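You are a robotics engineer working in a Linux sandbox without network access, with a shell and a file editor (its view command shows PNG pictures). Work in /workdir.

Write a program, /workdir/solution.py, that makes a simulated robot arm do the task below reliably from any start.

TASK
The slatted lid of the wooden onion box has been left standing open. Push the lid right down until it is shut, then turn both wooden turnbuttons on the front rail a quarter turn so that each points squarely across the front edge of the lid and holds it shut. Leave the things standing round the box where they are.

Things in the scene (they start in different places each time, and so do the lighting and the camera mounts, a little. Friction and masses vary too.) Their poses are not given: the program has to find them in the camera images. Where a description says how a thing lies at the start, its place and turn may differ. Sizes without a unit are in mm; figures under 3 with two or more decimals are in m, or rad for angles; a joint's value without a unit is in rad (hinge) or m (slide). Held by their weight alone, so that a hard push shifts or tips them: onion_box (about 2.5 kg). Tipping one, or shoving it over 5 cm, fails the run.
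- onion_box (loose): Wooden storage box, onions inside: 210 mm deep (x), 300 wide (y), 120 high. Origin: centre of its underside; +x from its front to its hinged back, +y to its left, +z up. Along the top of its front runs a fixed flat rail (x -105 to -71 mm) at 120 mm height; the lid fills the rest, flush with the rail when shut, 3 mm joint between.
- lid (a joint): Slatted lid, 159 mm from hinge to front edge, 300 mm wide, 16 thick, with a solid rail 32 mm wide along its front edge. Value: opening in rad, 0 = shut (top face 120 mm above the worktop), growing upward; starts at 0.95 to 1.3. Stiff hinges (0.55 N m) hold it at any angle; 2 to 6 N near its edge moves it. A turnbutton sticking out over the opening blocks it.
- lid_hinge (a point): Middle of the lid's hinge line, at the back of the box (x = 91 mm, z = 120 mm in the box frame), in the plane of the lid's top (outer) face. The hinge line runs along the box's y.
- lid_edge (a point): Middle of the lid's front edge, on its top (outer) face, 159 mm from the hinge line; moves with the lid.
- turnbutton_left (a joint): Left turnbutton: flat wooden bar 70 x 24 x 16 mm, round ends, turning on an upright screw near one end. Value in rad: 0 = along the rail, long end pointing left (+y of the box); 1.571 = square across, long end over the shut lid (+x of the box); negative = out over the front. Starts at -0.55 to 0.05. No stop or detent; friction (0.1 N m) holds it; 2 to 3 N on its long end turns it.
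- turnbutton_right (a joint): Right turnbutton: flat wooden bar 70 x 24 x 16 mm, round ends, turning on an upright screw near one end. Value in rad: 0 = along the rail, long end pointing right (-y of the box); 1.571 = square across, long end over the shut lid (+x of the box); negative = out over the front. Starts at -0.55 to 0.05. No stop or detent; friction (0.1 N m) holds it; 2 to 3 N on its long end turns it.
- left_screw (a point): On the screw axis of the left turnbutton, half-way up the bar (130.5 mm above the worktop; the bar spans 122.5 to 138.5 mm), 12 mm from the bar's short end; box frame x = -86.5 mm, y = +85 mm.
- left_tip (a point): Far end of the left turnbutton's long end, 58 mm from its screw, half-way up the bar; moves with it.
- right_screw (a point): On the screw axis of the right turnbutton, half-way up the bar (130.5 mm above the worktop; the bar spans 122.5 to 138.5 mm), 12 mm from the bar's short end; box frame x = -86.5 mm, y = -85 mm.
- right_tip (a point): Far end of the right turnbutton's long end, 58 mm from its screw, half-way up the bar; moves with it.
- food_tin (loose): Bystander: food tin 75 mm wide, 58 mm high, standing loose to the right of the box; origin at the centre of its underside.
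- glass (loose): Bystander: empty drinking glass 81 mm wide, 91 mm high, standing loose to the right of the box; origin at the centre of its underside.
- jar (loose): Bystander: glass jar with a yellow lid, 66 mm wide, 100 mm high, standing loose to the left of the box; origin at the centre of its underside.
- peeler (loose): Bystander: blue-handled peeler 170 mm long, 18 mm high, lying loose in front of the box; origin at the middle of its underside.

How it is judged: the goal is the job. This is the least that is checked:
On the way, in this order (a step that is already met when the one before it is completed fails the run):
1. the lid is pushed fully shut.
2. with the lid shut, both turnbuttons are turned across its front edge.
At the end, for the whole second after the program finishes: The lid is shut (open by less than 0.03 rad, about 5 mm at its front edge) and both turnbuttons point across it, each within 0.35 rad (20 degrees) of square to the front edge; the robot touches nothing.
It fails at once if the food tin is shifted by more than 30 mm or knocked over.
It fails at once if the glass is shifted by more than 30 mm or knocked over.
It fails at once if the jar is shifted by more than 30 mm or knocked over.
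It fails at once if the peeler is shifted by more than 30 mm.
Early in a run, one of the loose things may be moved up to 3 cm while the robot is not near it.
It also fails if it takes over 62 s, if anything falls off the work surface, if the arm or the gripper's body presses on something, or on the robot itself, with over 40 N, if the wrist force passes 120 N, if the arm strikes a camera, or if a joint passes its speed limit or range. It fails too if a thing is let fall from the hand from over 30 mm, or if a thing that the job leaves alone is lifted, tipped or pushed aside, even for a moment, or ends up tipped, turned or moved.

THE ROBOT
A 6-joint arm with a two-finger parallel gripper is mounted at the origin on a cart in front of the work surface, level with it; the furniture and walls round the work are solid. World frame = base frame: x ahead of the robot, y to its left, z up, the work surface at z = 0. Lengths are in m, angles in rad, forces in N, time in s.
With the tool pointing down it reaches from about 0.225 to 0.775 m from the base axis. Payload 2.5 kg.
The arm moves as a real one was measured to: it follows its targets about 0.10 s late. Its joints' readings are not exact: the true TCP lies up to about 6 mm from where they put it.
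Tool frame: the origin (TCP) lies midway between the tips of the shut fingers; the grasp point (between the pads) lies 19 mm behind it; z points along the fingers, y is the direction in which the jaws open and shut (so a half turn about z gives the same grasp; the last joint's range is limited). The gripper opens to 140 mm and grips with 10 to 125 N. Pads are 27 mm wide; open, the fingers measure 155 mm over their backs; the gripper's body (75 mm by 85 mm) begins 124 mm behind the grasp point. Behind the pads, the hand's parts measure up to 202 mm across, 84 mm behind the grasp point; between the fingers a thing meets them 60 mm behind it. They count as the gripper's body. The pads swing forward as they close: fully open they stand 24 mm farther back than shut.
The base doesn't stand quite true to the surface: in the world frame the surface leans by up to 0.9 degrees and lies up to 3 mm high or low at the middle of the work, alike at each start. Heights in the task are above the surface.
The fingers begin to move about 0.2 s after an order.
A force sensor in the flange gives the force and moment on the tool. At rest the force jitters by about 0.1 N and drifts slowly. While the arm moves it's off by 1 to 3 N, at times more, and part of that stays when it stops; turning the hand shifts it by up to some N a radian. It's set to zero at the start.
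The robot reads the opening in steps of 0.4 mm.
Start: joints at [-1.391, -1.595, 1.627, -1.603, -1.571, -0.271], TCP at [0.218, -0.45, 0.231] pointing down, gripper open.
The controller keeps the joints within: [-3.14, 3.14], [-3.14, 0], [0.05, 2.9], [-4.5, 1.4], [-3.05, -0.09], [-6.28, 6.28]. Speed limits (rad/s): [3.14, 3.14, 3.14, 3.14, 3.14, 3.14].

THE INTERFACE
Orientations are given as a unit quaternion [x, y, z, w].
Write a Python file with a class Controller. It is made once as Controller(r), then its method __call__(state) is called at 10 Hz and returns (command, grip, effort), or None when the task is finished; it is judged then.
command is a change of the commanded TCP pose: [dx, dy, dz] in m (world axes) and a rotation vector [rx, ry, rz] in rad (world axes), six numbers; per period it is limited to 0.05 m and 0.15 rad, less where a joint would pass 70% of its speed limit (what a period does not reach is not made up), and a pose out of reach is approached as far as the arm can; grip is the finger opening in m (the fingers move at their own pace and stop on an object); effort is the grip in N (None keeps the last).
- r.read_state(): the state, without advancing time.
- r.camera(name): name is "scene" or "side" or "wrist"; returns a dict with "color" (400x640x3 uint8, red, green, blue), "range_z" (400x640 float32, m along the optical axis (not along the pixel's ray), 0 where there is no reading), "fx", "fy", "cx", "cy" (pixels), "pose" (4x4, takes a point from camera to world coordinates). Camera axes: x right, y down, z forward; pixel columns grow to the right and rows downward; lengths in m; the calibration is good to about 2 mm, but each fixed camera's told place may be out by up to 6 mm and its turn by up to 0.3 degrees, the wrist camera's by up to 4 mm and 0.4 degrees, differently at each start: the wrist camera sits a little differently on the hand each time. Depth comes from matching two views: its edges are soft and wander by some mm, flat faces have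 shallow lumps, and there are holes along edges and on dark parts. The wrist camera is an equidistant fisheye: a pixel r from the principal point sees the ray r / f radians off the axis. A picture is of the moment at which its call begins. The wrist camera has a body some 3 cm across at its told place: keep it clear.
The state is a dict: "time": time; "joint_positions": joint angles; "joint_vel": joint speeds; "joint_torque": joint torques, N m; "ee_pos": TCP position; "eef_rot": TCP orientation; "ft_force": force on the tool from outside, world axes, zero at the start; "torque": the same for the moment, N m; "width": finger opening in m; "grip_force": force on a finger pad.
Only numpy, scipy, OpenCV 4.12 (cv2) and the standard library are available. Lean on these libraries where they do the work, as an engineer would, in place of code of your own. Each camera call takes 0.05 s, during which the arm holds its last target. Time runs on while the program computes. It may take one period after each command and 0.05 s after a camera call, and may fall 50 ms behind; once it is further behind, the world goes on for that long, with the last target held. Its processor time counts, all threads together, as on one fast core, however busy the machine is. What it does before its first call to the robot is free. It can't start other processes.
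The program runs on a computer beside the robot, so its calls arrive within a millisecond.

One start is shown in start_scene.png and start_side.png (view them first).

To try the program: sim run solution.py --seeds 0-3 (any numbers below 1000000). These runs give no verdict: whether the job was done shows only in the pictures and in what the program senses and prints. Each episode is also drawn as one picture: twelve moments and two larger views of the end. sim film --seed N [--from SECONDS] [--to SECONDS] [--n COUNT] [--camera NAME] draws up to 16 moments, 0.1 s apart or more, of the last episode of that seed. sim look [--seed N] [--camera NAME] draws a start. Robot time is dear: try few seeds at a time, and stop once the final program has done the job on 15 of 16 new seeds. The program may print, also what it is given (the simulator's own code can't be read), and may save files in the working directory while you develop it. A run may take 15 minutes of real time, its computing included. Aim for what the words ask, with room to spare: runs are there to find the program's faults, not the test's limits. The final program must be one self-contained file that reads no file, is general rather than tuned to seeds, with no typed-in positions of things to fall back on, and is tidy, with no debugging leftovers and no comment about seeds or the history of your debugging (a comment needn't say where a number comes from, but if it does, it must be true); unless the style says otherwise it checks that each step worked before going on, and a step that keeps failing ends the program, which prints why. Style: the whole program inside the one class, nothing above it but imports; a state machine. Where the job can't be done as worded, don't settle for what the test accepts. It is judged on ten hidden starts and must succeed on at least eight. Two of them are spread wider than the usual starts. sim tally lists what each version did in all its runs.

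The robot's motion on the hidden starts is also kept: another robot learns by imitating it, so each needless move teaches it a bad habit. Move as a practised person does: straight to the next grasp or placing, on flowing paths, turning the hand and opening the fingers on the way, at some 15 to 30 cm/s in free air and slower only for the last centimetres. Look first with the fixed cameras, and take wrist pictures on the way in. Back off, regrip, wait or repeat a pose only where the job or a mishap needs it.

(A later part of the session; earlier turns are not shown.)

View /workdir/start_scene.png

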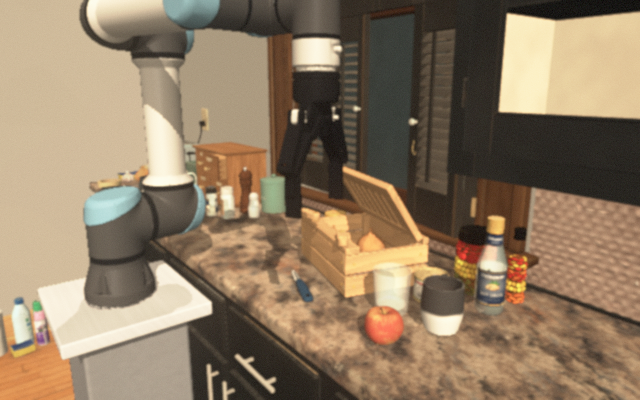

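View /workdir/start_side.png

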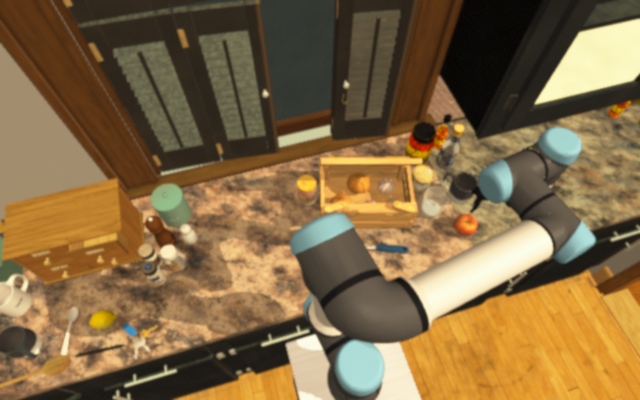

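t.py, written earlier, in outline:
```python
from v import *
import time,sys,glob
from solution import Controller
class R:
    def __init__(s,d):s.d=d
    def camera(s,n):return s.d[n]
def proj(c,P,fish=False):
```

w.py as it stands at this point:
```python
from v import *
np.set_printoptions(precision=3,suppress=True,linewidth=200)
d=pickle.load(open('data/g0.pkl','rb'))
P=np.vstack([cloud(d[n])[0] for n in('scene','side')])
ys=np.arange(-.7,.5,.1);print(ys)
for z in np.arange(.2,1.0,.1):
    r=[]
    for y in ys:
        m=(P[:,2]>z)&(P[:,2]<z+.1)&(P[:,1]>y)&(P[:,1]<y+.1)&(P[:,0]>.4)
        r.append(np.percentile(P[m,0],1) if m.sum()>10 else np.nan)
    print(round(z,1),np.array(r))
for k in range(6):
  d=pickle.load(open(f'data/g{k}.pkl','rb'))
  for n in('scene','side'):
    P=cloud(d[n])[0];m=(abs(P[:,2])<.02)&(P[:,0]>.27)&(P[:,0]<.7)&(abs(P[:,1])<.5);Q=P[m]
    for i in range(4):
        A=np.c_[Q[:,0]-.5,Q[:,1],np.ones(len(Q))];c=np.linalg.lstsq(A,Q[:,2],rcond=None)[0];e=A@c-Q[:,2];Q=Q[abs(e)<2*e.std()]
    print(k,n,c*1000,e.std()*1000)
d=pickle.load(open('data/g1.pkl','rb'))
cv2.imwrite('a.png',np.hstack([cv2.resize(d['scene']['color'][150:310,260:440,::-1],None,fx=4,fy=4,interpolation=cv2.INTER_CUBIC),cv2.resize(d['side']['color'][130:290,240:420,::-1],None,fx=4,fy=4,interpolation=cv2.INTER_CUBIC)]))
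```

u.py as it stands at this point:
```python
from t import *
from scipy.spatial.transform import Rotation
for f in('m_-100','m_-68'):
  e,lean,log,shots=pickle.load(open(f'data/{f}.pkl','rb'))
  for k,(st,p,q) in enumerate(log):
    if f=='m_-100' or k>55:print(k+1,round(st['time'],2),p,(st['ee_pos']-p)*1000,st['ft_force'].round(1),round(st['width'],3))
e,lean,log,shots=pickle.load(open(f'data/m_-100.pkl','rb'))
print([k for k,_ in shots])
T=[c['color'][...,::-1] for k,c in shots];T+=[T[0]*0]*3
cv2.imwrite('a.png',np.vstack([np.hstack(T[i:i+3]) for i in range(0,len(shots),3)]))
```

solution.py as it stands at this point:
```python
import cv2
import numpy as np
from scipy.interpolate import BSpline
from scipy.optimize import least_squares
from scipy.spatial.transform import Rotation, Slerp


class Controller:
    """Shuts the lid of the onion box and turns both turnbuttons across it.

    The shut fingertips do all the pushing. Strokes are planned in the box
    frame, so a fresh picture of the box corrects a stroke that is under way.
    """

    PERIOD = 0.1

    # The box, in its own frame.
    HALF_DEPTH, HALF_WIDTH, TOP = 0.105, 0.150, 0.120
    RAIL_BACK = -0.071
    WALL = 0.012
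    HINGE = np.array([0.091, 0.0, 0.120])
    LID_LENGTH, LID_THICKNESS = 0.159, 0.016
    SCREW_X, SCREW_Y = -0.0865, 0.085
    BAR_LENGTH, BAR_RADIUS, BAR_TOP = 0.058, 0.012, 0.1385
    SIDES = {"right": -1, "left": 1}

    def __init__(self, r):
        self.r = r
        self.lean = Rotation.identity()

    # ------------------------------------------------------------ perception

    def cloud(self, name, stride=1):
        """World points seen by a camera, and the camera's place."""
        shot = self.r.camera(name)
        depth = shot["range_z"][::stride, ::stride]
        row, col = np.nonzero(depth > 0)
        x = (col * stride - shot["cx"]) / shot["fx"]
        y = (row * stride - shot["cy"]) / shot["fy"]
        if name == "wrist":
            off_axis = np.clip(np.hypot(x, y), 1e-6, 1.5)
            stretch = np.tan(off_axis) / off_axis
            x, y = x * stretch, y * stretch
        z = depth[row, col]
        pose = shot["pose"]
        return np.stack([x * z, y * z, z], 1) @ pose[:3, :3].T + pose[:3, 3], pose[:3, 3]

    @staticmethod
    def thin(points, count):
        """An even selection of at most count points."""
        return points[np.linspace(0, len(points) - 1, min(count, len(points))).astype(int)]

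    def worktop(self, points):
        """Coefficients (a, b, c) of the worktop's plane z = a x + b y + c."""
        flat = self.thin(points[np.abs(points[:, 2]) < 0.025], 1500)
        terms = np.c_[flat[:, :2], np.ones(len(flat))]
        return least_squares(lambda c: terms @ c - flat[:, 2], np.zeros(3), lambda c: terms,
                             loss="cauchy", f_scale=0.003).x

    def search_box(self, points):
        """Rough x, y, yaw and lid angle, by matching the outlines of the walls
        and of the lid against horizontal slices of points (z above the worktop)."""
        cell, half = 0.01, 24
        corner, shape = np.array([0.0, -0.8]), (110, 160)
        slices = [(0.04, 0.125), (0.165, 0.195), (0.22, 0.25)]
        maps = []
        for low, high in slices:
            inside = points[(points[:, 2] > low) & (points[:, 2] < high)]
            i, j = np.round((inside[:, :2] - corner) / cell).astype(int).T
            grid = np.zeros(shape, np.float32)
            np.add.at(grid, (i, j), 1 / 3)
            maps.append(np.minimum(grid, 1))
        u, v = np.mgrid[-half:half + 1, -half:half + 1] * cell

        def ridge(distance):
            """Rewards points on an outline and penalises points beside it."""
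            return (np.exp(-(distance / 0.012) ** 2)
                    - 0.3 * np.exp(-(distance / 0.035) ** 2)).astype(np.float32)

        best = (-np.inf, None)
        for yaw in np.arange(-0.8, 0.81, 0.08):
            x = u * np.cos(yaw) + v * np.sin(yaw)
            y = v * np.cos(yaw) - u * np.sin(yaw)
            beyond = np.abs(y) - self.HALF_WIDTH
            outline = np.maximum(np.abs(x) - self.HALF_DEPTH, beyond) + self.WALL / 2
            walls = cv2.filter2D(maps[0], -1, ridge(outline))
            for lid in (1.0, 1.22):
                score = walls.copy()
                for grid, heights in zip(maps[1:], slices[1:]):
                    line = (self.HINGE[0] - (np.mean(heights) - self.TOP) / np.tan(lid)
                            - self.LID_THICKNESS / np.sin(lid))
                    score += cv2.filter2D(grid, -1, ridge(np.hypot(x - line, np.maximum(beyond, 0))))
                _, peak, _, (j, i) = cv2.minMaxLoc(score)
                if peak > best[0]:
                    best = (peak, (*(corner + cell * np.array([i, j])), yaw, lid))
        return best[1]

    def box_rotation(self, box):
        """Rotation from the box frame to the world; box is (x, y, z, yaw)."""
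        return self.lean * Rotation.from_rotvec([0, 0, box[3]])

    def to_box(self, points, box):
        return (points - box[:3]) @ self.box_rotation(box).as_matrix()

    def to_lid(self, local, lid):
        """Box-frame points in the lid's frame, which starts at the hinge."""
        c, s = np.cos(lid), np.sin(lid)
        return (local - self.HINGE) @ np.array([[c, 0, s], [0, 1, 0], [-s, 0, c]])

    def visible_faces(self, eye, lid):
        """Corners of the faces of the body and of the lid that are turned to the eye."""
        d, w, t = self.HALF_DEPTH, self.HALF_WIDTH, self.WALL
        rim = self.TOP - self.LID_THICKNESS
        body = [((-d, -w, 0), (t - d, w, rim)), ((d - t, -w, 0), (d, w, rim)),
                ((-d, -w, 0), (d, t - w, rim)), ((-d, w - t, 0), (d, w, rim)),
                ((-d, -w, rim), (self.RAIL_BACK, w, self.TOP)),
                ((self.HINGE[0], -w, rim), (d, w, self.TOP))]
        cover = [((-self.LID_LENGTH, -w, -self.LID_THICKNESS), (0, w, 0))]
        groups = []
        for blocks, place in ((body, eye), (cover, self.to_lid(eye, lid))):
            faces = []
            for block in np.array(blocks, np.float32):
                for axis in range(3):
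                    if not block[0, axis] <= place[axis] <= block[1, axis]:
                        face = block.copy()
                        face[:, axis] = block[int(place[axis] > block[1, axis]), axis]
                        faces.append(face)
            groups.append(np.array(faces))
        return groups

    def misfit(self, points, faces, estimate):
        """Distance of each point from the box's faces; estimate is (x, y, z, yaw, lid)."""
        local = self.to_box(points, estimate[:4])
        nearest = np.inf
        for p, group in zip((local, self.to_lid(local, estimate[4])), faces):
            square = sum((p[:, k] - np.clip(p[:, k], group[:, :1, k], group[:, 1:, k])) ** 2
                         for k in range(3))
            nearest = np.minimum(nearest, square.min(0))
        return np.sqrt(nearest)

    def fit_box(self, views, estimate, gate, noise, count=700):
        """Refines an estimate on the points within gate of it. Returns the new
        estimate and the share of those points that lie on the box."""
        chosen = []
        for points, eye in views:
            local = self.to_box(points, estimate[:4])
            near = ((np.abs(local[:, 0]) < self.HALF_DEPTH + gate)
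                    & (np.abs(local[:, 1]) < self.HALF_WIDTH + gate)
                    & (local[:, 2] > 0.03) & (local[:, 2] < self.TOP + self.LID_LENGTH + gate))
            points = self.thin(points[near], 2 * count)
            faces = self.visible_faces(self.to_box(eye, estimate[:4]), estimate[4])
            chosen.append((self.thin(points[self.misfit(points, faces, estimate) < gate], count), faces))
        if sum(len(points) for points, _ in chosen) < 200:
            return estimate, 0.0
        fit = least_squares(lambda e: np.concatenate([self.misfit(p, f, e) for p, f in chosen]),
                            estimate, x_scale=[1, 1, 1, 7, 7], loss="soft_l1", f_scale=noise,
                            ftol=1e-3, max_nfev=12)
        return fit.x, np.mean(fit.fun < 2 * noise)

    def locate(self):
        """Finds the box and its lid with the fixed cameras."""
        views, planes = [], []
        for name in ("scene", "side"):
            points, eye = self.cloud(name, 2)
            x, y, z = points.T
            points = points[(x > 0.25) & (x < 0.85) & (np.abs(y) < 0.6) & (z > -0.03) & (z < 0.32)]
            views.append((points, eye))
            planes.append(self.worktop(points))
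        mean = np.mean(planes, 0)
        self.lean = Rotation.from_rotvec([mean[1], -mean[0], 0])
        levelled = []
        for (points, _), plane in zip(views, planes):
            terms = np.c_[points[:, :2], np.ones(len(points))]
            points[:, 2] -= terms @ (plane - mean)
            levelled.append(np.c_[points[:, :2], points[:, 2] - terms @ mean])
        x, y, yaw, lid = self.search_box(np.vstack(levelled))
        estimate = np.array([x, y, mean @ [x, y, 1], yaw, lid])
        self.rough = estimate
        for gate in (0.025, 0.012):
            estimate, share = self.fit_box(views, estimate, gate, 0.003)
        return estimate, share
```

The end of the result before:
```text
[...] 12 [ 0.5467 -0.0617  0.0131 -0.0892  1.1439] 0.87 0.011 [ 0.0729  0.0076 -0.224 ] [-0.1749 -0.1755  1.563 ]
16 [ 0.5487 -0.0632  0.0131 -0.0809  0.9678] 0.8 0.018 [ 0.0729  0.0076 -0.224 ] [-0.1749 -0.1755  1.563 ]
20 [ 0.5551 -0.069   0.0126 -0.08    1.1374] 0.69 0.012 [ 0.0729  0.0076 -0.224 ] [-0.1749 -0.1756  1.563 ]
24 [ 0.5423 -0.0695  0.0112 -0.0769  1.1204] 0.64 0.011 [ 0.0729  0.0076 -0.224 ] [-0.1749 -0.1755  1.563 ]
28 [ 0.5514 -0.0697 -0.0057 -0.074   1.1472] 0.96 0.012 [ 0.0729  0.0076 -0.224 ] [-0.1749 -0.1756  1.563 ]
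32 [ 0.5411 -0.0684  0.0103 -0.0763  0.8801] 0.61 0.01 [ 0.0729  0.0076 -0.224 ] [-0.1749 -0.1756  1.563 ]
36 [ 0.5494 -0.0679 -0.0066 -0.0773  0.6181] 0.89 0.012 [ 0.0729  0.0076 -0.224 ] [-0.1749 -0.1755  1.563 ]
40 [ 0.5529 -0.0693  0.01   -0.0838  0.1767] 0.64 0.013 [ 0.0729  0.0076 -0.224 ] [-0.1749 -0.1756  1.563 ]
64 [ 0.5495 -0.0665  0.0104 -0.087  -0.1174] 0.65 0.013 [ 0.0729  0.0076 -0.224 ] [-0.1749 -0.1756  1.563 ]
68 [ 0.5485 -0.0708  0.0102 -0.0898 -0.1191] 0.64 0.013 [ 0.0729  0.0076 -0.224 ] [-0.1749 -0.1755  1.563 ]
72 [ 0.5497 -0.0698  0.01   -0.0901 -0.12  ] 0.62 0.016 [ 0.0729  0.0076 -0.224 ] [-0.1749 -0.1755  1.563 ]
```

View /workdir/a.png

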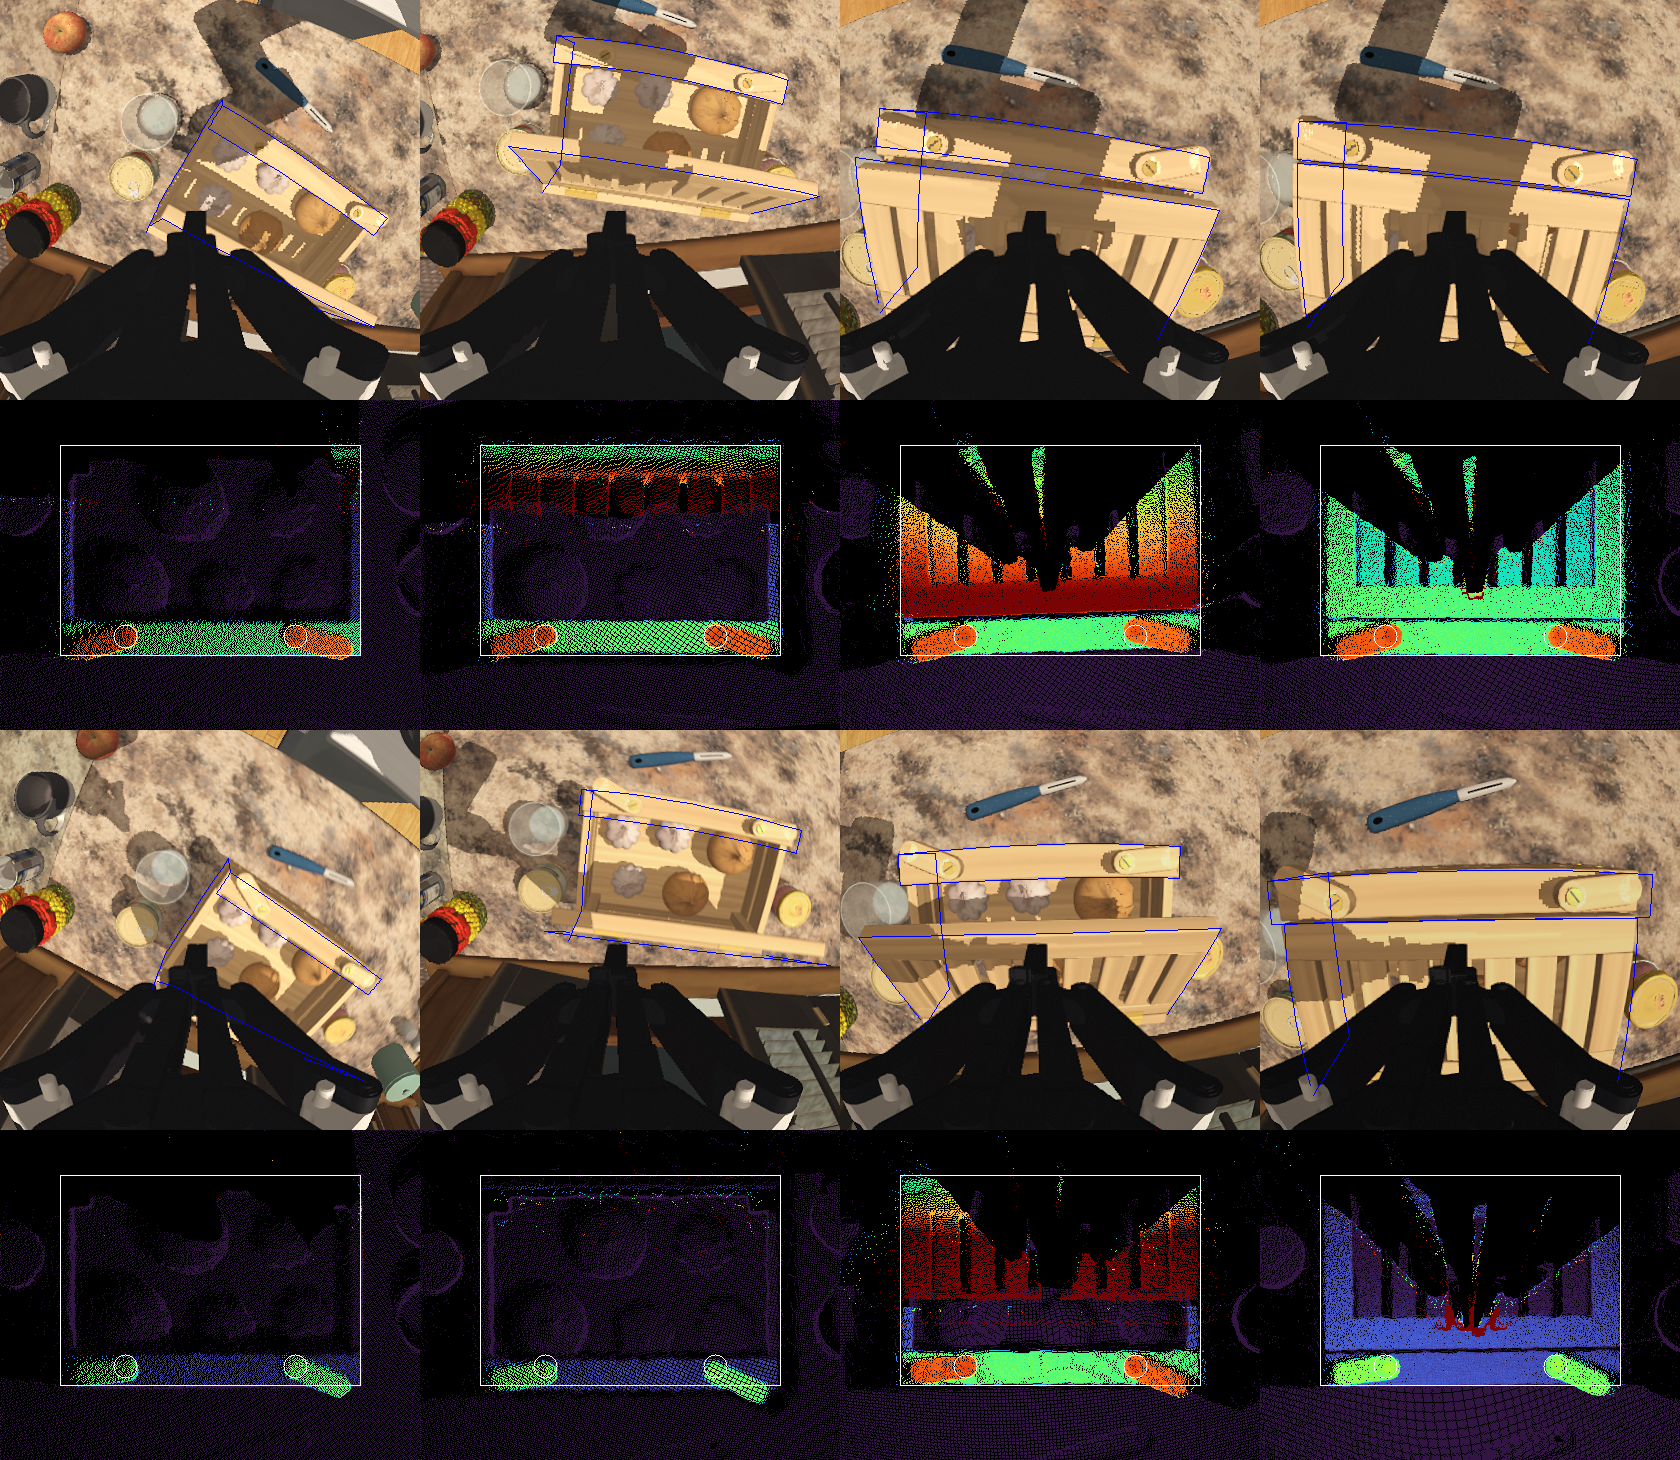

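```bash
cd /workdir; cat > solution.py <<'E'
import cv2
import numpy as np
from scipy.interpolate import BSpline
from scipy.optimize import least_squares
from scipy.spatial.transform import Rotation


class Controller:
    """Shuts the lid of the onion box and turns both turnbuttons across it.

    The shut fingertips do all the pushing, with the wrist camera on the
    robot's side of the hand, where it overlooks the front rail. The states:

        look -> reach -> push_lid -> press_lid -> inspect -> withdraw -> done
                                                   |   ^
                                                   v   |
                                                turn_button

    After a mishap, back_out retraces the stroke and look_again starts afresh.
    A state's method returns the next state, or None once it has set this
    period's goal for the fingertips.
    """

    # The box, in its own frame.
    HALF_DEPTH, HALF_WIDTH, TOP = 0.105, 0.150, 0.120
    RAIL_BACK, WALL = -0.071, 0.012
    HINGE = np.array([0.091, 0.0, 0.120])
    LID_LENGTH, LID_THICKNESS = 0.159, 0.016
    SCREW_X, SCREW_Y = -0.0865, 0.085
    BAR_LENGTH, BAR_RADIUS, BAR_HEIGHT = 0.070, 0.012, 0.0185
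    SIDES = {"right": -1, "left": 1}
    SQUARE = np.pi / 2

    # The shut fingertips: half sizes along the box's x and y, and their turn in the box frame.
    FINGER = np.array([0.0135, 0.0075])
    DOWN = Rotation.from_rotvec([0, np.pi, 0])
    UP = np.array([0.0, 0.0, 1.0])
    GRIP_FORCE = 40.0

    # Strokes.
    PERIOD = 0.1
    FREE_SPEED, LID_SPEED, BAR_SPEED, PRESS_SPEED = 0.28, 0.13, 0.09, 0.01
    ACCELERATION, CORNERING = 0.6, 0.8
    TURN_SPEED, TURN_ACCELERATION = 1.3, 4.0
    LID_LEVER, BAR_LEVER = 0.141, 0.037     # where they are pushed, from hinge and screw
    HAND_TILT = 0.2                         # keeps the wrist away from the wall behind the box
    PRESS_MARGIN = 0.007                    # the lid is felt for within this of its seen height
    SKIM = 0.006                            # fingertips above the lid while they turn a bar
    GLANCES = (0.15, 0.085)                 # distances from the lid's edge for wrist pictures

    # Checks.
    SEATED_FORCE, KNOCK_FORCE = 11.0, 20.0
    SHUT_GAP, SQUARE_TOLERANCE = 0.0025, 0.14
    GOOD_FIT = 0.6
    MAX_TRIES = 3

    def __init__(self, r):
        self.r = r
        self.phase = "look"
        self.tries = {}
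        self.trouble = None
        # What is known of the scene. The box is (x, y, z, yaw) on the leaning worktop.
        self.lean = Rotation.identity()
        self.box = self.lid = None
        self.lid_seated = False
        self.camera_shift = None
        self.free_force = np.zeros(3)
        # The commanded pose, its rates, and the goal for this period.
        self.position = self.rotation = self.goal = None
        self.velocity, self.turn_rate = np.zeros(3), 0.0
        # The stroke under way.
        self.start = self.path = self.times = self.parameters = None
        self.clock, self.detour, self.trail = 0.0, np.zeros(3), []
        self.glances = []

    def __call__(self, state):
        if self.position is None:
            self.position = np.array(state["ee_pos"], float)
            self.rotation = Rotation.from_quat(state["eef_rot"])
        while self.phase != "done":
            following = getattr(self, self.phase)(state)
            if following is None:
                return self.command(), 0.0, self.GRIP_FORCE
            self.phase = following
        return None

    # ---------------------------------------------------------------- states

    def look(self, state):
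        """Finds the box with the fixed cameras."""
        if not self.may_try("find the box"):
            return "done"
        if not self.locate():
            self.trouble = "nothing in the pictures fits its shape"
            return "look"
        return "plan_lid"

    def plan_lid(self, state):
        if not self.may_try("shut the lid"):
            return "done"
        self.lid_seated = False
        self.start = self.position
        self.begin(self.lid_stroke(), self.PRESS_SPEED)
        self.glances = [d for d in self.GLANCES if d < self.edge_distance(state)]
        return "reach"

    def reach(self, state):
        """Swings over the lid's edge, correcting the stroke from wrist pictures."""
        if self.knocked(state):
            return self.mishap("the hand met something on its way to the lid")
        if self.glances and self.edge_distance(state) < self.glances[0]:
            self.glances.pop(0)
            if self.track(state):
                self.amend(self.lid_stroke())
            elif not self.glances:
                return self.mishap("the wrist camera did not find the box")
        if self.to_box(self.position)[2] < self.lid_edge()[2] and self.velocity[2] < 0:
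            self.free_force = np.array(state["ft_force"])
            return "push_lid"
        return self.follow("push_lid")

    def push_lid(self, state):
        """Takes the lid down its arc until it is nearly shut."""
        if self.seated(state):
            return "press_lid"
        if self.knocked(state):
            return self.mishap("the lid is blocked")
        return self.follow("press_lid")

    def press_lid(self, state):
        """Presses until the lid meets its seat, which also gives its height by touch."""
        height = self.to_box(state["ee_pos"])[2] - self.TOP
        if self.lid_seated:
            return "inspect"
        if self.seated(state):
            self.lid_seated = True
            self.box[2] += height
            self.goal = self.position + 0.005 * self.UP
        elif height < -2 * self.PRESS_MARGIN:
            return self.mishap("the lid's seat was not felt")
        else:
            self.goal = self.position - self.PRESS_SPEED * self.PERIOD * self.UP
        return None

    def inspect(self, state):
        """Checks the lid and both turnbuttons, and sets off on what is left to do."""
        gap, angles = self.read_rail(state)
        if gap is None or None in angles.values():
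            self.trouble = "the rail or a turnbutton could not be made out"
            return "look_again" if self.may_try("see the turnbuttons") else "done"
        if gap > self.SHUT_GAP:
            self.trouble = f"its edge stands {gap * 1000:.0f} mm proud"
            self.lid = gap / self.LID_LEVER
            return "plan_lid"
        for name, side in self.SIDES.items():
            if abs(angles[name] - self.SQUARE) > self.SQUARE_TOLERANCE:
                self.trouble = f"it stands at {np.degrees(angles[name]):.0f} degrees"
                if not self.may_try(f"turn the {name} turnbutton"):
                    return "done"
                self.begin(self.button_stroke(side, angles[name]), self.BAR_SPEED)
                return "turn_button"
        here = self.to_box(self.position)
        self.begin([(*(here + rise * self.UP), self.FREE_SPEED) for rise in (0, 0.03, 0.06)], 0)
        return "withdraw"

    def turn_button(self, state):
        """Goes to a turnbutton, sweeps it round and lifts off it."""
        if self.knocked(state):
            return self.mishap("the fingers met too much resistance at a turnbutton")
        return self.follow("inspect")

    def withdraw(self, state):
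        if self.follow("done") is None:
            return None
        print("The lid is shut and both turnbuttons are across it.")
        return "done"

    def back_out(self, state):
        return self.follow("look_again")

    def look_again(self, state):
        """Finds the box afresh and takes up the job where it stands."""
        if not self.track(state):
            return "look"
        return "inspect" if self.lid_seated else "plan_lid"

    # ---------------------------------------------------------------- checks

    def may_try(self, step):
        """Counts a try at a step; says why if there have been too many."""
        self.tries[step] = self.tries.get(step, 0) + 1
        if self.tries[step] > self.MAX_TRIES:
            print(f"Giving up: could not {step}: {self.trouble}.")
        return self.tries[step] <= self.MAX_TRIES

    def mishap(self, why):
        """Starts back along the stroke to its highest point."""
        print(f"Backing out: {why}.")
        self.trouble = why
        trail = self.to_box(np.array(self.trail))
        way = [self.to_box(self.position), *trail[np.argmax(trail[:, 2]):-1][::-1]]
        way.append(way[-1] + 0.01 * self.UP)
        self.velocity = np.zeros(3)
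        self.begin([(*point, self.LID_SPEED) for point in way], 0)
        return "back_out"

    def knocked(self, state):
        return np.linalg.norm(state["ft_force"] - self.free_force) > self.KNOCK_FORCE

    def seated(self, state):
        return (self.to_box(state["ee_pos"])[2] < self.TOP + 2 * self.PRESS_MARGIN
                and state["ft_force"][2] - self.free_force[2] > self.SEATED_FORCE)

    # -------------------------------------------------------------- geometry

    def box_rotation(self, box):
        return (self.lean * Rotation.from_rotvec([0, 0, box[3]])).as_matrix()

    def to_box(self, points, box=None):
        box = self.box if box is None else box
        return (points - box[:3]) @ self.box_rotation(box)

    def to_world(self, local):
        return local @ self.box_rotation(self.box).T + self.box[:3]

    def to_lid(self, local, lid):
        """Box-frame points in the lid's frame, whose origin is the hinge."""
        c, s = np.cos(lid), np.sin(lid)
        return (local - self.HINGE) @ np.array([[c, 0, s], [0, 1, 0], [-s, 0, c]])

    def on_lid(self, lever, lid):
        return self.HINGE + lever * np.array([-np.cos(lid), 0, np.sin(lid)])

    def lid_edge(self):
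        return self.on_lid(self.LID_LENGTH, self.lid)

    def edge_distance(self, state):
        return np.linalg.norm(self.to_box(state["ee_pos"]) - self.lid_edge())

    def screw(self, side):
        return np.array([self.SCREW_X, side * self.SCREW_Y])

    # --------------------------------------------------------------- strokes
    # A stroke is a list of spline control points (x, y, z, speed) in the box frame.

    def lid_stroke(self):
        """Over the lid's edge, down behind it and along its arc."""
        def pushing(lid):
            return self.on_lid(self.LID_LEVER, lid) + [self.FINGER[0], 0, 0]

        start, edge, behind = self.to_box(self.start), self.lid_edge(), pushing(self.lid + 0.22)
        over = edge[2] + 0.045
        stroke = [(*start, self.FREE_SPEED),
                  (*(0.6 * start[:2] + 0.4 * edge[:2]), over, self.FREE_SPEED),
                  (edge[0] - 0.01, np.clip(start[1], -0.08, 0.08), over, self.FREE_SPEED),
                  (behind[0] + 0.012, np.clip(start[1], -0.02, 0.02), over, self.FREE_SPEED),
                  (*behind, self.LID_SPEED)]
        arc = np.linspace(self.lid + 0.06, self.PRESS_MARGIN / self.LID_LEVER, 9)
        return stroke + [(*pushing(lid), self.LID_SPEED) for lid in arc]

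    def button_stroke(self, side, angle):
        """Over to the bar's trailing flank, round until it is square, and up off it."""
        sense = np.sign(self.SQUARE - angle)
        low = self.TOP + self.SKIM
        clear = self.TOP + self.BAR_HEIGHT + 0.012
        over = clear + 0.018

        def pushing(turn, stand_off=0.0):
            along = np.array([np.sin(turn), side * np.cos(turn)])
            ahead = sense * np.array([np.cos(turn), -side * np.sin(turn)])
            back = self.BAR_RADIUS + self.FINGER @ np.abs(ahead) + stand_off
            return self.screw(side) + self.BAR_LEVER * along - back * ahead

        start = self.to_box(self.position)
        stroke = [(*start, self.FREE_SPEED),
                  (*start[:2], (max(start[2], clear) + over) / 2, self.FREE_SPEED),
                  (*(0.7 * start[:2] + 0.3 * pushing(angle, 0.03)), over, self.FREE_SPEED),
                  (*pushing(angle, 0.03), over, self.FREE_SPEED),
                  (*pushing(angle, 0.024), low, self.LID_SPEED),
                  (*pushing(angle, 0.008), low, self.BAR_SPEED)]
        stroke += [(*pushing(turn), low, self.BAR_SPEED) for turn in np.linspace(angle, self.SQUARE, 12)]
        # A triple control point takes the spline right to the end of the sweep.
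        stroke += 2 * [stroke[-1]]
        return stroke + [(*pushing(self.SQUARE, 0.005), low + 0.004, self.LID_SPEED),
                         (*pushing(self.SQUARE, 0.005), clear, self.LID_SPEED)]

    @staticmethod
    def spline(stroke):
        count = len(stroke)
        degree = min(3, count - 1)
        knots = np.r_[np.zeros(degree), np.linspace(0, 1, count - degree + 1), np.ones(degree)]
        return BSpline(knots, np.array(stroke), degree)

    def begin(self, stroke, end_speed):
        """Times a stroke within the limits on speed, cornering and acceleration."""
        curve = self.spline(stroke)
        fine = np.linspace(0, 1, 2000)
        run = np.r_[0, np.cumsum(np.linalg.norm(np.diff(curve(fine)[:, :3], axis=0), axis=1))]
        distance, step = np.linspace(0, run[-1], int(run[-1] / 0.0005) + 3, retstep=True)
        self.parameters = np.interp(distance, run, fine)
        samples = curve(self.parameters)
        bend = np.linalg.norm(np.diff(samples[:, :3], 2, axis=0), axis=1) / step ** 2
        square = np.r_[self.velocity @ self.velocity,
                       np.minimum(samples[1:-1, 3] ** 2, self.CORNERING / (bend + 1e-9)),
                       end_speed ** 2]
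        gain = 2 * self.ACCELERATION * distance
        square = np.minimum.accumulate(square - gain) + gain
        square = np.minimum.accumulate((square + gain)[::-1])[::-1] - gain
        speed = np.sqrt(np.maximum(square, 1e-8))
        times = np.r_[0, np.cumsum(2 * step / (speed[1:] + speed[:-1]))]
        self.times = times * np.ceil(times[-1] / self.PERIOD) * self.PERIOD / times[-1]
        self.path = self.to_world(samples[:, :3])
        self.clock, self.detour, self.trail = 0.0, np.zeros(3), [self.position]

    def on_path(self):
        return np.array([np.interp(self.clock, self.times, column) for column in self.path.T])

    def amend(self, stroke):
        """Swaps in a corrected form of the stroke under way; follow eases on to it."""
        self.path = self.to_world(self.spline(stroke)(self.parameters)[:, :3])
        self.detour = self.position - self.on_path()

    def follow(self, following):
        """Sets the next goal on the stroke, or returns the following state at its end."""
        if self.clock > self.times[-1] - 1e-6:
            return following
        astray = np.linalg.norm(self.detour)
        self.clock += self.PERIOD * (0.6 if astray > 0.012 else 1.0)
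        self.detour = self.detour * max(0.5, 1 - 0.008 / max(astray, 1e-9))
        self.goal = self.on_path() + self.detour
        self.trail.append(self.goal)
        return None

    def command(self):
        """The step to this period's goal, with the hand turning to suit the box on the way."""
        tilt = 0.0
        if not self.lid_seated:
            tilt = np.interp(self.to_box(self.goal)[2] - self.TOP, [0.03, 0.11], [0, self.HAND_TILT])
        wanted = (Rotation.from_matrix(self.box_rotation(self.box))
                  * Rotation.from_rotvec([0, -tilt, 0]) * self.DOWN)
        turn = (wanted * self.rotation.inv()).as_rotvec()
        left = np.linalg.norm(turn) + 1e-9
        self.turn_rate = min(self.TURN_SPEED, self.turn_rate + self.TURN_ACCELERATION * self.PERIOD,
                             np.sqrt(self.TURN_ACCELERATION * left), left / self.PERIOD)
        turn *= self.turn_rate * self.PERIOD / left
        move = self.goal - self.position
        self.position, self.velocity = self.goal, move / self.PERIOD
        self.rotation = Rotation.from_rotvec(turn) * self.rotation
        return np.r_[move, turn]

    # ------------------------------------------------------- finding the box

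    @staticmethod
    def cloud(shot, stride, fisheye=False):
        """The world points of a picture."""
        depth = shot["range_z"][::stride, ::stride]
        row, col = np.nonzero(depth > 0)
        x = (col * stride - shot["cx"]) / shot["fx"]
        y = (row * stride - shot["cy"]) / shot["fy"]
        if fisheye:
            off_axis = np.clip(np.hypot(x, y), 1e-6, 1.5)
            stretch = np.tan(off_axis) / off_axis
            x, y = x * stretch, y * stretch
        z = depth[row, col]
        return np.stack([x * z, y * z, z], 1) @ shot["pose"][:3, :3].T + shot["pose"][:3, 3]

    @staticmethod
    def thin(points, count):
        """An even selection of at most count points."""
        return points[np.linspace(0, len(points) - 1, min(count, len(points))).astype(int)]

    def worktop(self, points):
        """Coefficients (a, b, c) of the worktop's plane z = a x + b y + c."""
        flat = self.thin(points[np.abs(points[:, 2]) < 0.025], 1500)
        terms = np.c_[flat[:, :2], np.ones(len(flat))]
        return least_squares(lambda c: terms @ c - flat[:, 2], np.zeros(3), lambda c: terms,
                             loss="cauchy", f_scale=0.003).x

    def locate(self):
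        """Finds the box and the lid's angle anywhere within reach, with the fixed cameras."""
        views, planes, levelled = [], [], []
        for shot in [self.r.camera(name) for name in ("scene", "side")]:
            points = self.cloud(shot, 2)
            x, y, z = points.T
            points = points[(x > 0.25) & (x < 0.85) & (np.abs(y) < 0.6) & (z > -0.03) & (z < 0.32)]
            views.append((points, shot["pose"][:3, 3]))
            planes.append(self.worktop(points))
        mean = np.mean(planes, 0)
        self.lean = Rotation.from_rotvec([mean[1], -mean[0], 0])
        for (points, _), plane in zip(views, planes):
            terms = np.c_[points[:, :2], np.ones(len(points))]
            points[:, 2] -= terms @ (plane - mean)
            levelled.append(np.c_[points[:, :2], points[:, 2] - terms @ mean])
        x, y, yaw = self.search_box(np.vstack(levelled))
        return self.fit_box(views, np.array([x, y, mean @ [x, y, 1], yaw]), 0.003)

    def search_box(self, points):
        """Rough x, y and yaw, by matching the outlines of the walls and the open lid
        against level slices of the points (z above the worktop)."""
        cell, half = 0.01, 24
        corner, shape = np.array([0.0, -0.8]), (110, 160)
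        slices = [(0.04, 0.125), (0.165, 0.195), (0.22, 0.25)]
        maps = []
        for low, high in slices:
            inside = points[(points[:, 2] > low) & (points[:, 2] < high)]
            grid = np.zeros(shape, np.float32)
            np.add.at(grid, tuple(np.round((inside[:, :2] - corner) / cell).astype(int).T), 1 / 3)
            maps.append(np.minimum(grid, 1))

        def match(grid, distance):
            """Rewards points on an outline and penalises points beside it."""
            ridge = np.exp(-(distance / 0.012) ** 2) - 0.3 * np.exp(-(distance / 0.035) ** 2)
            return cv2.filter2D(grid, -1, ridge.astype(np.float32))

        u, v = np.mgrid[-half:half + 1, -half:half + 1] * cell
        found = []
        for yaw in np.arange(-0.8, 0.81, 0.08):
            x = u * np.cos(yaw) + v * np.sin(yaw)
            beyond = np.abs(v * np.cos(yaw) - u * np.sin(yaw)) - self.HALF_WIDTH
            walls = match(maps[0], np.maximum(np.abs(x) - self.HALF_DEPTH, beyond) + self.WALL / 2)
            for lid in (1.0, 1.22):
                score = walls.copy()
                for grid, heights in zip(maps[1:], slices[1:]):
                    underside = (self.HINGE[0] - (np.mean(heights) - self.TOP) / np.tan(lid)
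                                 - self.LID_THICKNESS / np.sin(lid))
                    score += match(grid, np.hypot(x - underside, np.maximum(beyond, 0)))
                _, peak, _, (j, i) = cv2.minMaxLoc(score)
                found.append((peak, *(corner + cell * np.array([i, j])), yaw))
        return max(found)[1:]

    def visible_faces(self, eye, lid):
        """Opposite corners of those faces of the body, and of the lid, that face the eye."""
        d, w, t = self.HALF_DEPTH, self.HALF_WIDTH, self.WALL
        rim = self.TOP - self.LID_THICKNESS
        body = [((-d, -w, 0), (t - d, w, rim)), ((d - t, -w, 0), (d, w, rim)),
                ((-d, -w, 0), (d, t - w, rim)), ((-d, w - t, 0), (d, w, rim)),
                ((-d, -w, rim), (self.RAIL_BACK, w, self.TOP)),
                ((self.HINGE[0], -w, rim), (d, w, self.TOP))]
        cover = [((-self.LID_LENGTH, -w, -self.LID_THICKNESS), (0, w, 0))]
        groups = []
        for blocks, place in ((body, eye), (cover, self.to_lid(eye, lid))):
            faces = []
            for block in np.array(blocks):
                for axis in range(3):
                    if not block[0, axis] <= place[axis] <= block[1, axis]:
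                        face = block.copy()
                        face[:, axis] = block[int(place[axis] > block[1, axis]), axis]
                        faces.append(face)
            groups.append(np.array(faces))
        return groups

    def misfit(self, points, faces, box, lid):
        """The distance of each point from the nearest of the faces."""
        local = self.to_box(points, box)
        nearest = np.inf
        for p, group in zip((local, self.to_lid(local, lid)), faces):
            square = sum((p[:, k] - np.clip(p[:, k], group[:, :1, k], group[:, 1:, k])) ** 2
                         for k in range(3))
            nearest = np.minimum(nearest, square.min(0))
        return np.sqrt(nearest)

    def fit_box(self, views, box, noise):
        """Fits the box's place and the lid's angle to views (points, eye), starting from
        box, whose height is kept. Adopts the result, and returns True, if it fits well."""
        margin = 0.04
        nearby = []
        for points, eye in views:
            x, y, z = self.to_box(points, box).T
            near = ((np.abs(x) < self.HALF_DEPTH + margin) & (np.abs(y) < self.HALF_WIDTH + margin)
                    & (z > 0.03) & (z < self.TOP + self.LID_LENGTH + 0.01))
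            nearby.append((self.thin(points[near], 900), self.to_box(eye, box)))

        def support(lid):
            return sum(np.exp(-self.misfit(points, self.visible_faces(eye, lid), box, lid) / 0.02).sum()
                       for points, eye in nearby)

        lid = max(np.arange(0, 1.45, 0.12), key=support)
        for gate in (margin, 0.02, 0.01):
            chosen = []
            for points, eye in nearby:
                faces = self.visible_faces(eye, lid)
                chosen.append((points[self.misfit(points, faces, box, lid) < gate], faces))
            if sum(len(points) for points, _ in chosen) < 200:
                return False

            def residuals(e):
                trial = np.array([e[0], e[1], box[2], e[2]])
                return np.concatenate([self.misfit(p, faces, trial, e[3]) for p, faces in chosen])

            fit = least_squares(residuals, [box[0], box[1], box[3], lid], x_scale=[1, 1, 7, 7],
                                loss="soft_l1", f_scale=noise, ftol=1e-3, max_nfev=10)
            box, lid = np.array([fit.x[0], fit.x[1], box[2], fit.x[2]]), max(fit.x[3], 0.0)
        if np.mean(fit.fun < 2 * noise) < self.GOOD_FIT:
            return False
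        self.box, self.lid = box, lid
        return True

    def track(self, state):
        """Corrects the box's place and the lid's angle from a wrist picture."""
        shot = self.r.camera("wrist")
        points = self.off_hand(self.cloud(shot, 3, fisheye=True), state)
        x, y, z = self.to_box(points).T
        ground = z[(np.abs(z) < 0.02) & (np.hypot(x, y) < 0.3)]
        box = self.box.copy()
        if len(ground) > 100 and not self.lid_seated:
            box[2] += np.median(ground)
        return self.fit_box([(points, shot["pose"][:3, 3])], box, 0.002)

    def off_hand(self, points, state):
        """The points that are not on the fingers."""
        x, y, z = Rotation.from_quat(state["eef_rot"]).inv().apply(points - state["ee_pos"]).T
        return points[(z > 0.003) | (np.abs(x) > 0.025) | (np.abs(y) > 0.011 - 0.5 * z)]

    # ------------------------------------------------- reading the front rail

    def fingertip_shift(self, shot, state):
        """How far along its own x the wrist camera sees the fingertips from where they
        are. They show dark against the lid."""
        tip = state["ee_pos"] + Rotation.from_quat(state["eef_rot"]).apply([self.FINGER[0], 0, -0.02])
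        ray = (tip - shot["pose"][:3, 3]) @ shot["pose"][:3, :3]
        sideways = np.hypot(ray[0], ray[1])
        pixel = ray[:2] / sideways * np.arctan2(sideways, ray[2]) * [shot["fx"], shot["fy"]]
        col, row = pixel + [shot["cx"], shot["cy"]]
        columns = int(round(col)) + np.arange(-24, 25)
        profile = shot["color"][int(row) + 1:int(row) + 6, columns].mean((0, 2))
        dark = columns[profile < (profile.min() + np.percentile(profile, 70)) / 2]
        scale = np.linalg.norm(ray) / shot["fx"]
        if len(dark) == 0 or abs((np.ptp(dark) + 1) * scale - 2 * self.FINGER[1]) > 0.004:
            return 0.0
        return (dark.mean() - col) * scale

    def read_rail(self, state):
        """From a wrist picture: how far the lid's edge stands above the rail, and the
        turnbuttons' angles by name. The screws refine the box's place."""
        shot = self.r.camera("wrist")
        if self.camera_shift is None:
            self.camera_shift = self.fingertip_shift(shot, state)
        points = self.cloud(shot, 1, fisheye=True) - self.camera_shift * shot["pose"][:3, 0]
        local = self.to_box(self.off_hand(points[points[:, 2] > self.TOP - 0.03], state))
        x, y, z = local.T
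        between = np.abs(y) < self.SCREW_Y - 2 * self.BAR_RADIUS
        rail = z[between & (np.abs(x - self.SCREW_X) < 0.01)]
        lid = z[between & (np.abs(x - self.HINGE[0] + self.LID_LEVER + 0.003) < 0.009)]
        if min(len(rail), len(lid)) < 100:
            return None, {}
        level = np.median(rail)
        tops = local[np.abs(z - level - self.BAR_HEIGHT) < 0.005, :2]
        bars = {name: self.read_bar(tops, side) for name, side in self.SIDES.items()}
        right, left = bars["right"][1], bars["left"][1]
        swing = 0.0
        if right is not None and left is not None:
            across = left - right
            if abs(np.linalg.norm(across) - 2 * self.SCREW_Y) < 0.006:
                swing = np.arctan2(-across[0], across[1])
                centre = (left + right) / 2 - self.SCREW_X * np.array([np.cos(swing), np.sin(swing)])
                self.box = np.r_[self.to_world(np.r_[centre, 0]), self.box[3] + swing]
        angles = {name: None if angle is None else angle + self.SIDES[name] * swing
                  for name, (angle, _) in bars.items()}
        return np.median(lid) - level, angles

    def read_bar(self, tops, side):
        """A bar's angle and its screw's place, from the points at the height of the bars'
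        tops. The angle is None if it isn't seen, the screw if it isn't seen whole."""
        cell, half = 0.0015, 52
        cells = np.round((tops - self.screw(side)) / cell).astype(int) + half
        mask = np.zeros((2 * half + 1, 2 * half + 1), np.uint8)
        mask[tuple(cells[((cells >= 0) & (cells <= 2 * half)).all(1)].T)] = 1
        mask = cv2.morphologyEx(mask, cv2.MORPH_CLOSE, np.ones((3, 3), np.uint8))
        mask = cv2.morphologyEx(mask, cv2.MORPH_OPEN, cv2.getStructuringElement(cv2.MORPH_ELLIPSE, (7, 7)))
        _, labels = cv2.connectedComponents(mask)
        at_screw = labels[half - 6:half + 7, half - 6:half + 7]
        if not at_screw.any():
            return None, None
        blob = (np.argwhere(labels == np.bincount(at_screw[at_screw > 0]).argmax()) - half) * cell
        (centre,), (axis, normal) = cv2.PCACompute(blob, None)
        axis = axis * np.sign(axis @ centre)
        length, width = np.ptp(blob @ axis), np.ptp(blob @ normal)
        if length < 0.6 * self.BAR_LENGTH or width > 3 * self.BAR_RADIUS:
            return None, None
        angle = np.arctan2(axis[0], side * axis[1])
        if abs(length - self.BAR_LENGTH) > 0.007:
            return angle, None
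        return angle, self.screw(side) + centre - (self.BAR_LENGTH / 2 - self.BAR_RADIUS) * axis
E
cat > t2.py <<'E'
from t import *
from scipy.spatial.transform import Rotation
rng=np.random.default_rng(0)
for k in range(6):
    d=pickle.load(open(f'data/g{k}.pkl','rb'));C=Controller(R(d));t=time.process_time()
    print(k,C.locate(),C.box,C.lid,time.process_time()-t)
for f,g in(('m_-100',1),('m_-68',0)):
  e0,lean,log,shots=pickle.load(open(f'data/{f}.pkl','rb'))
  C=Controller(R(pickle.load(open(f'data/g{g}.pkl','rb'))));C.locate();b0=C.box.copy();print(b0,C.lid)
  for k,c in shots:
    C.r=R({'wrist':c});st=log[k-1][0]
    if k<45:
        C.box=b0.copy();t=time.process_time();ok=C.track(st);print(k,ok,C.box,round(C.lid,3),round(time.process_time()-t,3),end=' ');b1=C.box.copy();l1=C.lid
        E=[]
        for a in np.arange(12)*.52:
            C.box=b0+[.033*np.cos(a),.033*np.sin(a),0,rng.uniform(-.1,.1)];ok=C.track(st);E.append(np.r_[abs(C.box-b1),abs(C.lid-l1),not ok])
        print(np.max(E,0))
    else:
        C.box=b0.copy();C.camera_shift=None;t=time.process_time();print(k,C.read_rail(st),C.box,C.camera_shift,time.process_time()-t)
# clearance of strokes
def seg(P,a,b):
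    t=np.clip((P-a)@(b-a)/((b-a)@(b-a)),0,1);return np.linalg.norm(P-a-t[...,None]*(b-a),axis=-1)
F=np.array([(x,y) for x in np.linspace(-.0135,.0135,9) for y in np.linspace(-.0075,.0075,5)])
C=Controller(None);C.box=np.array([.54,0,0,0.])
def clr(P,side,a):
    s=C.screw(side);d=seg(P[:,None,:2]+F,s,s+.046*np.array([np.sin(a),side*np.cos(a)])).min(1)-.012
    return np.hypot(np.maximum(d,0),np.maximum(P[:,2]-.1385,0))
for a in(-.6,-.2,.05):
    C.position=C.to_world(np.array([-.0365,0,.124]));C.velocity=np.array([0,0,.05])
    for side in(-1,1):
        C.begin(C.button_stroke(side,a),.09);P=C.to_box(C.path);n=np.argmax(P[:,2]<.128*np.where(np.arange(len(P))<60,0,1))
        print(a,side,'T',C.times[-1],'clear own',clr(P[:n],side,a).min(),'other',clr(P[:n],-side,a if side<0 else 1.57).min(),'zmax',P[:,2].max());C.position=C.path[-1];C.velocity=np.array([0,0,.09])
for lid in(.9,1.1,1.35):
  for y,yaw in((-.2,.4),(-.2,-.4),(.25,.4),(.25,-.4)):
    C.box=np.array([.54,y,0,yaw]);C.lid=lid;C.start=C.position=np.array([.218,-.45,.231]);C.velocity=np.zeros(3);C.begin(C.lid_stroke(),.01);P=C.to_box(C.path)
    n=np.argmax((P[:,2]<C.lid_edge()[2])&(np.gradient(P[:,2])<0))
    d=seg(P[:n,None,::2]+[[-.0135,0],[0,0],[.0135,0]],C.HINGE[::2],C.lid_edge()[::2]).min()
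    print(lid,y,yaw,C.times[-1],C.times[n],'clear',d,'xmax',P[:,0].max())
E
OMP_NUM_THREADS=1 python3 t2.py
```

```text
0 True [ 0.545  -0.0683 -0.0013 -0.0918] 1.1703912986554088 0.13264644200000003
1 True [ 0.5322 -0.1    -0.0036 -0.2582] 0.9678011158199471 0.12817709900000002
2 True [ 0.5301 -0.0979 -0.004   0.0415] 1.2577162304521425 0.129044759
3 True [ 0.5577  0.1098 -0.0007 -0.1439] 1.0843660196577558 0.132471342
4 True [ 0.5045  0.0271 -0.002   0.0815] 0.9694236427131219 0.131100651
5 True [ 0.5495 -0.085  -0.0052 -0.2964] 1.1902822857871898 0.1283899690000001
[ 0.5322 -0.1    -0.0036 -0.2582] 0.9678011158199471
12 True [ 0.5461 -0.1185 -0.0046 -0.4449] 0.0 0.016 [0.0484 0.031  0.001  0.2736 0.0478 1.    ]
16 True [ 0.5316 -0.099  -0.0045 -0.247 ] 0.978 0.013 [0.0008 0.0004 0.0006 0.005  0.0067 0.    ]
20 True [ 0.5303 -0.1017 -0.0047 -0.2451] 0.978 0.013 [0.0004 0.0002 0.0004 0.0026 0.0041 0.    ]
24 True [ 0.5305 -0.1025 -0.0045 -0.2456] 0.979 0.013 [0.0007 0.0003 0.0004 0.0017 0.0054 0.    ]
28 True [ 0.5316 -0.1019 -0.004  -0.2475] 0.873 0.012 [0.0003 0.0005 0.0005 0.0014 0.0043 0.    ]
32 True [ 0.5311 -0.1015 -0.0039 -0.2543] 0.537 0.013 [0.0005 0.0006 0.0005 0.003  0.005  0.    ]
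36 True [ 0.5285 -0.1007 -0.0037 -0.2815] 0.206 0.019 [0.0056 0.0015 0.0005 0.0211 0.0097 0.    ]
52 (np.float64(-0.0003254108723213245), {'right': np.float64(-0.255951200297967), 'left': np.float64(-0.2830880713949987)}) [ 0.5315 -0.1011 -0.0036 -0.2478] -0.00011673770472590001 0.027720781999999833
56 (np.float64(-0.00034735941123129055), {'right': np.float64(-0.24595192492139106), 'left': np.float64(-0.2955258513894708)}) [ 0.5317 -0.101  -0.0036 -0.2498] -0.0001142817363317534 0.022689608000000305
[ 0.545  -0.0683 -0.0013 -0.0918] 1.1703912986554088
12 False [ 0.545  -0.0683 -0.0013 -0.0918] 1.17 0.009 [0.033  0.033  0.     0.0971 0.     1.    ]
16 True [ 0.547  -0.0639 -0.003  -0.0782] 0.0 0.019 [0.0401 0.0032 0.0006 0.004  0.     0.    ]
20 True [ 0.5508 -0.0682 -0.0033 -0.0695] 1.168 0.015 [0.0022 0.0003 0.0006 0.0054 0.047  0.    ]
24 True [ 0.5505 -0.07   -0.0039 -0.0744] 1.143 0.013 [0.0006 0.0003 0.0005 0.002  0.0063 0.    ]
28 True [ 0.5541 -0.0701 -0.0037 -0.0754] 1.123 0.014 [0.0013 0.0004 0.0005 0.0037 0.0093 0.    ]
32 True [ 0.5498 -0.0689 -0.0038 -0.0804] 0.914 0.012 [0.0015 0.0003 0.0006 0.0034 0.0087 0.    ]
36 True [ 0.5499 -0.0683 -0.0042 -0.0769] 0.599 0.012 [0.0006 0.0004 0.0006 0.0035 0.0052 0.    ]
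40 True [ 0.5497 -0.0684 -0.0044 -0.0773] 0.283 0.013 [0.0003 0.0007 0.0006 0.0028 0.0052 0.    ]
64 (np.float64(0.00029007896353980267), {'right': np.float64(-0.4245094887845194), 'left': np.float64(-0.10643117321962808)}) [ 0.5489 -0.0692 -0.0012 -0.0748] 0.0009112843556950447 0.02109395500000044
68 (np.float64(0.00028440189144199324), {'right': np.float64(-0.418794856862258), 'left': np.float64(-0.12333135037498351)}) [ 0.5494 -0.0694 -0.0012 -0.0778] 0.0009210276721289864 0.01259487799999981
72 (np.float64(0.0002593441289240328), {'right': np.float64(-0.43294342757118603), 'left': np.float64(-0.1215765768482314)}) [ 0.5495 -0.0691 -0.0012 -0.0772] 0.000923245812767441 0.013308218999999788
-0.6 -1 T 2.9000000000000004 clear own 0.018139952198112694 other 0.07366504538024832 zmax 0.16757964853543
-0.6 1 T 3.0000000000000004 clear own 0.018137162392888116 other 0.01298663802970005 zmax 0.16757968241033624
-0.2 -1 T 2.7 clear own 0.018199639184318866 other 0.07366504538024832 zmax 0.1675796195538803
-0.2 1 T 2.9 clear own 0.01819510082732677 other 0.01298663802970005 zmax 0.16757969640559378
0.05 -1 T 2.6 clear own 0.018194011175135118 other 0.07366504538024832 zmax 0.16757965687791804
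0.05 1 T 2.8000000000000003 clear own 0.018232800028609157 other 0.01298663802970005 zmax 0.167579697820873
0.9 -0.2 0.4 3.5000000000000004 2.2804533590030047 clear 0.024106995979776908 xmax 0.04720066399657417
0.9 -0.2 -0.4 3.3 2.1021651817331337 clear 0.024051525288456502 xmax 0.04720110479648611
0.9 0.25 0.4 4.7 3.4862605877796726 clear 0.02413178960144774 xmax 0.04720087889317012
0.9 0.25 -0.4 4.6000000000000005 3.3856775009481312 clear 0.0011470549085461743 xmax 0.04720074543444121
1.1 -0.2 0.4 3.8 2.324778864118342 clear 0.03075354639155305 xmax 0.07361917064547231
1.1 -0.2 -0.4 3.6000000000000005 2.1342579327929374 clear 0.030721424784327336 xmax 0.07361903146779683
1.1 0.25 0.4 5.0 3.521031825486434 clear 0.03079565768859863 xmax 0.07361928116416605
1.1 0.25 -0.4 4.8 3.3272815092076464 clear 0.0209986669369464 xmax 0.07361922788865277
1.35 -0.2 0.4 4.2 2.4113276384935136 clear 0.034457990324814135 xmax 0.10855309873605727
1.35 -0.2 -0.4 4.0 2.2008150325975913 clear 0.03447584199909878 xmax 0.10855309740698488
1.35 0.25 0.4 5.3999999999999995 3.5981376411351196 clear 0.03446364578523836 xmax 0.10855310111111109
1.35 0.25 -0.4 5.1 3.3041182029596103 clear 0.034493148694819536 xmax 0.10855307143639709
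```

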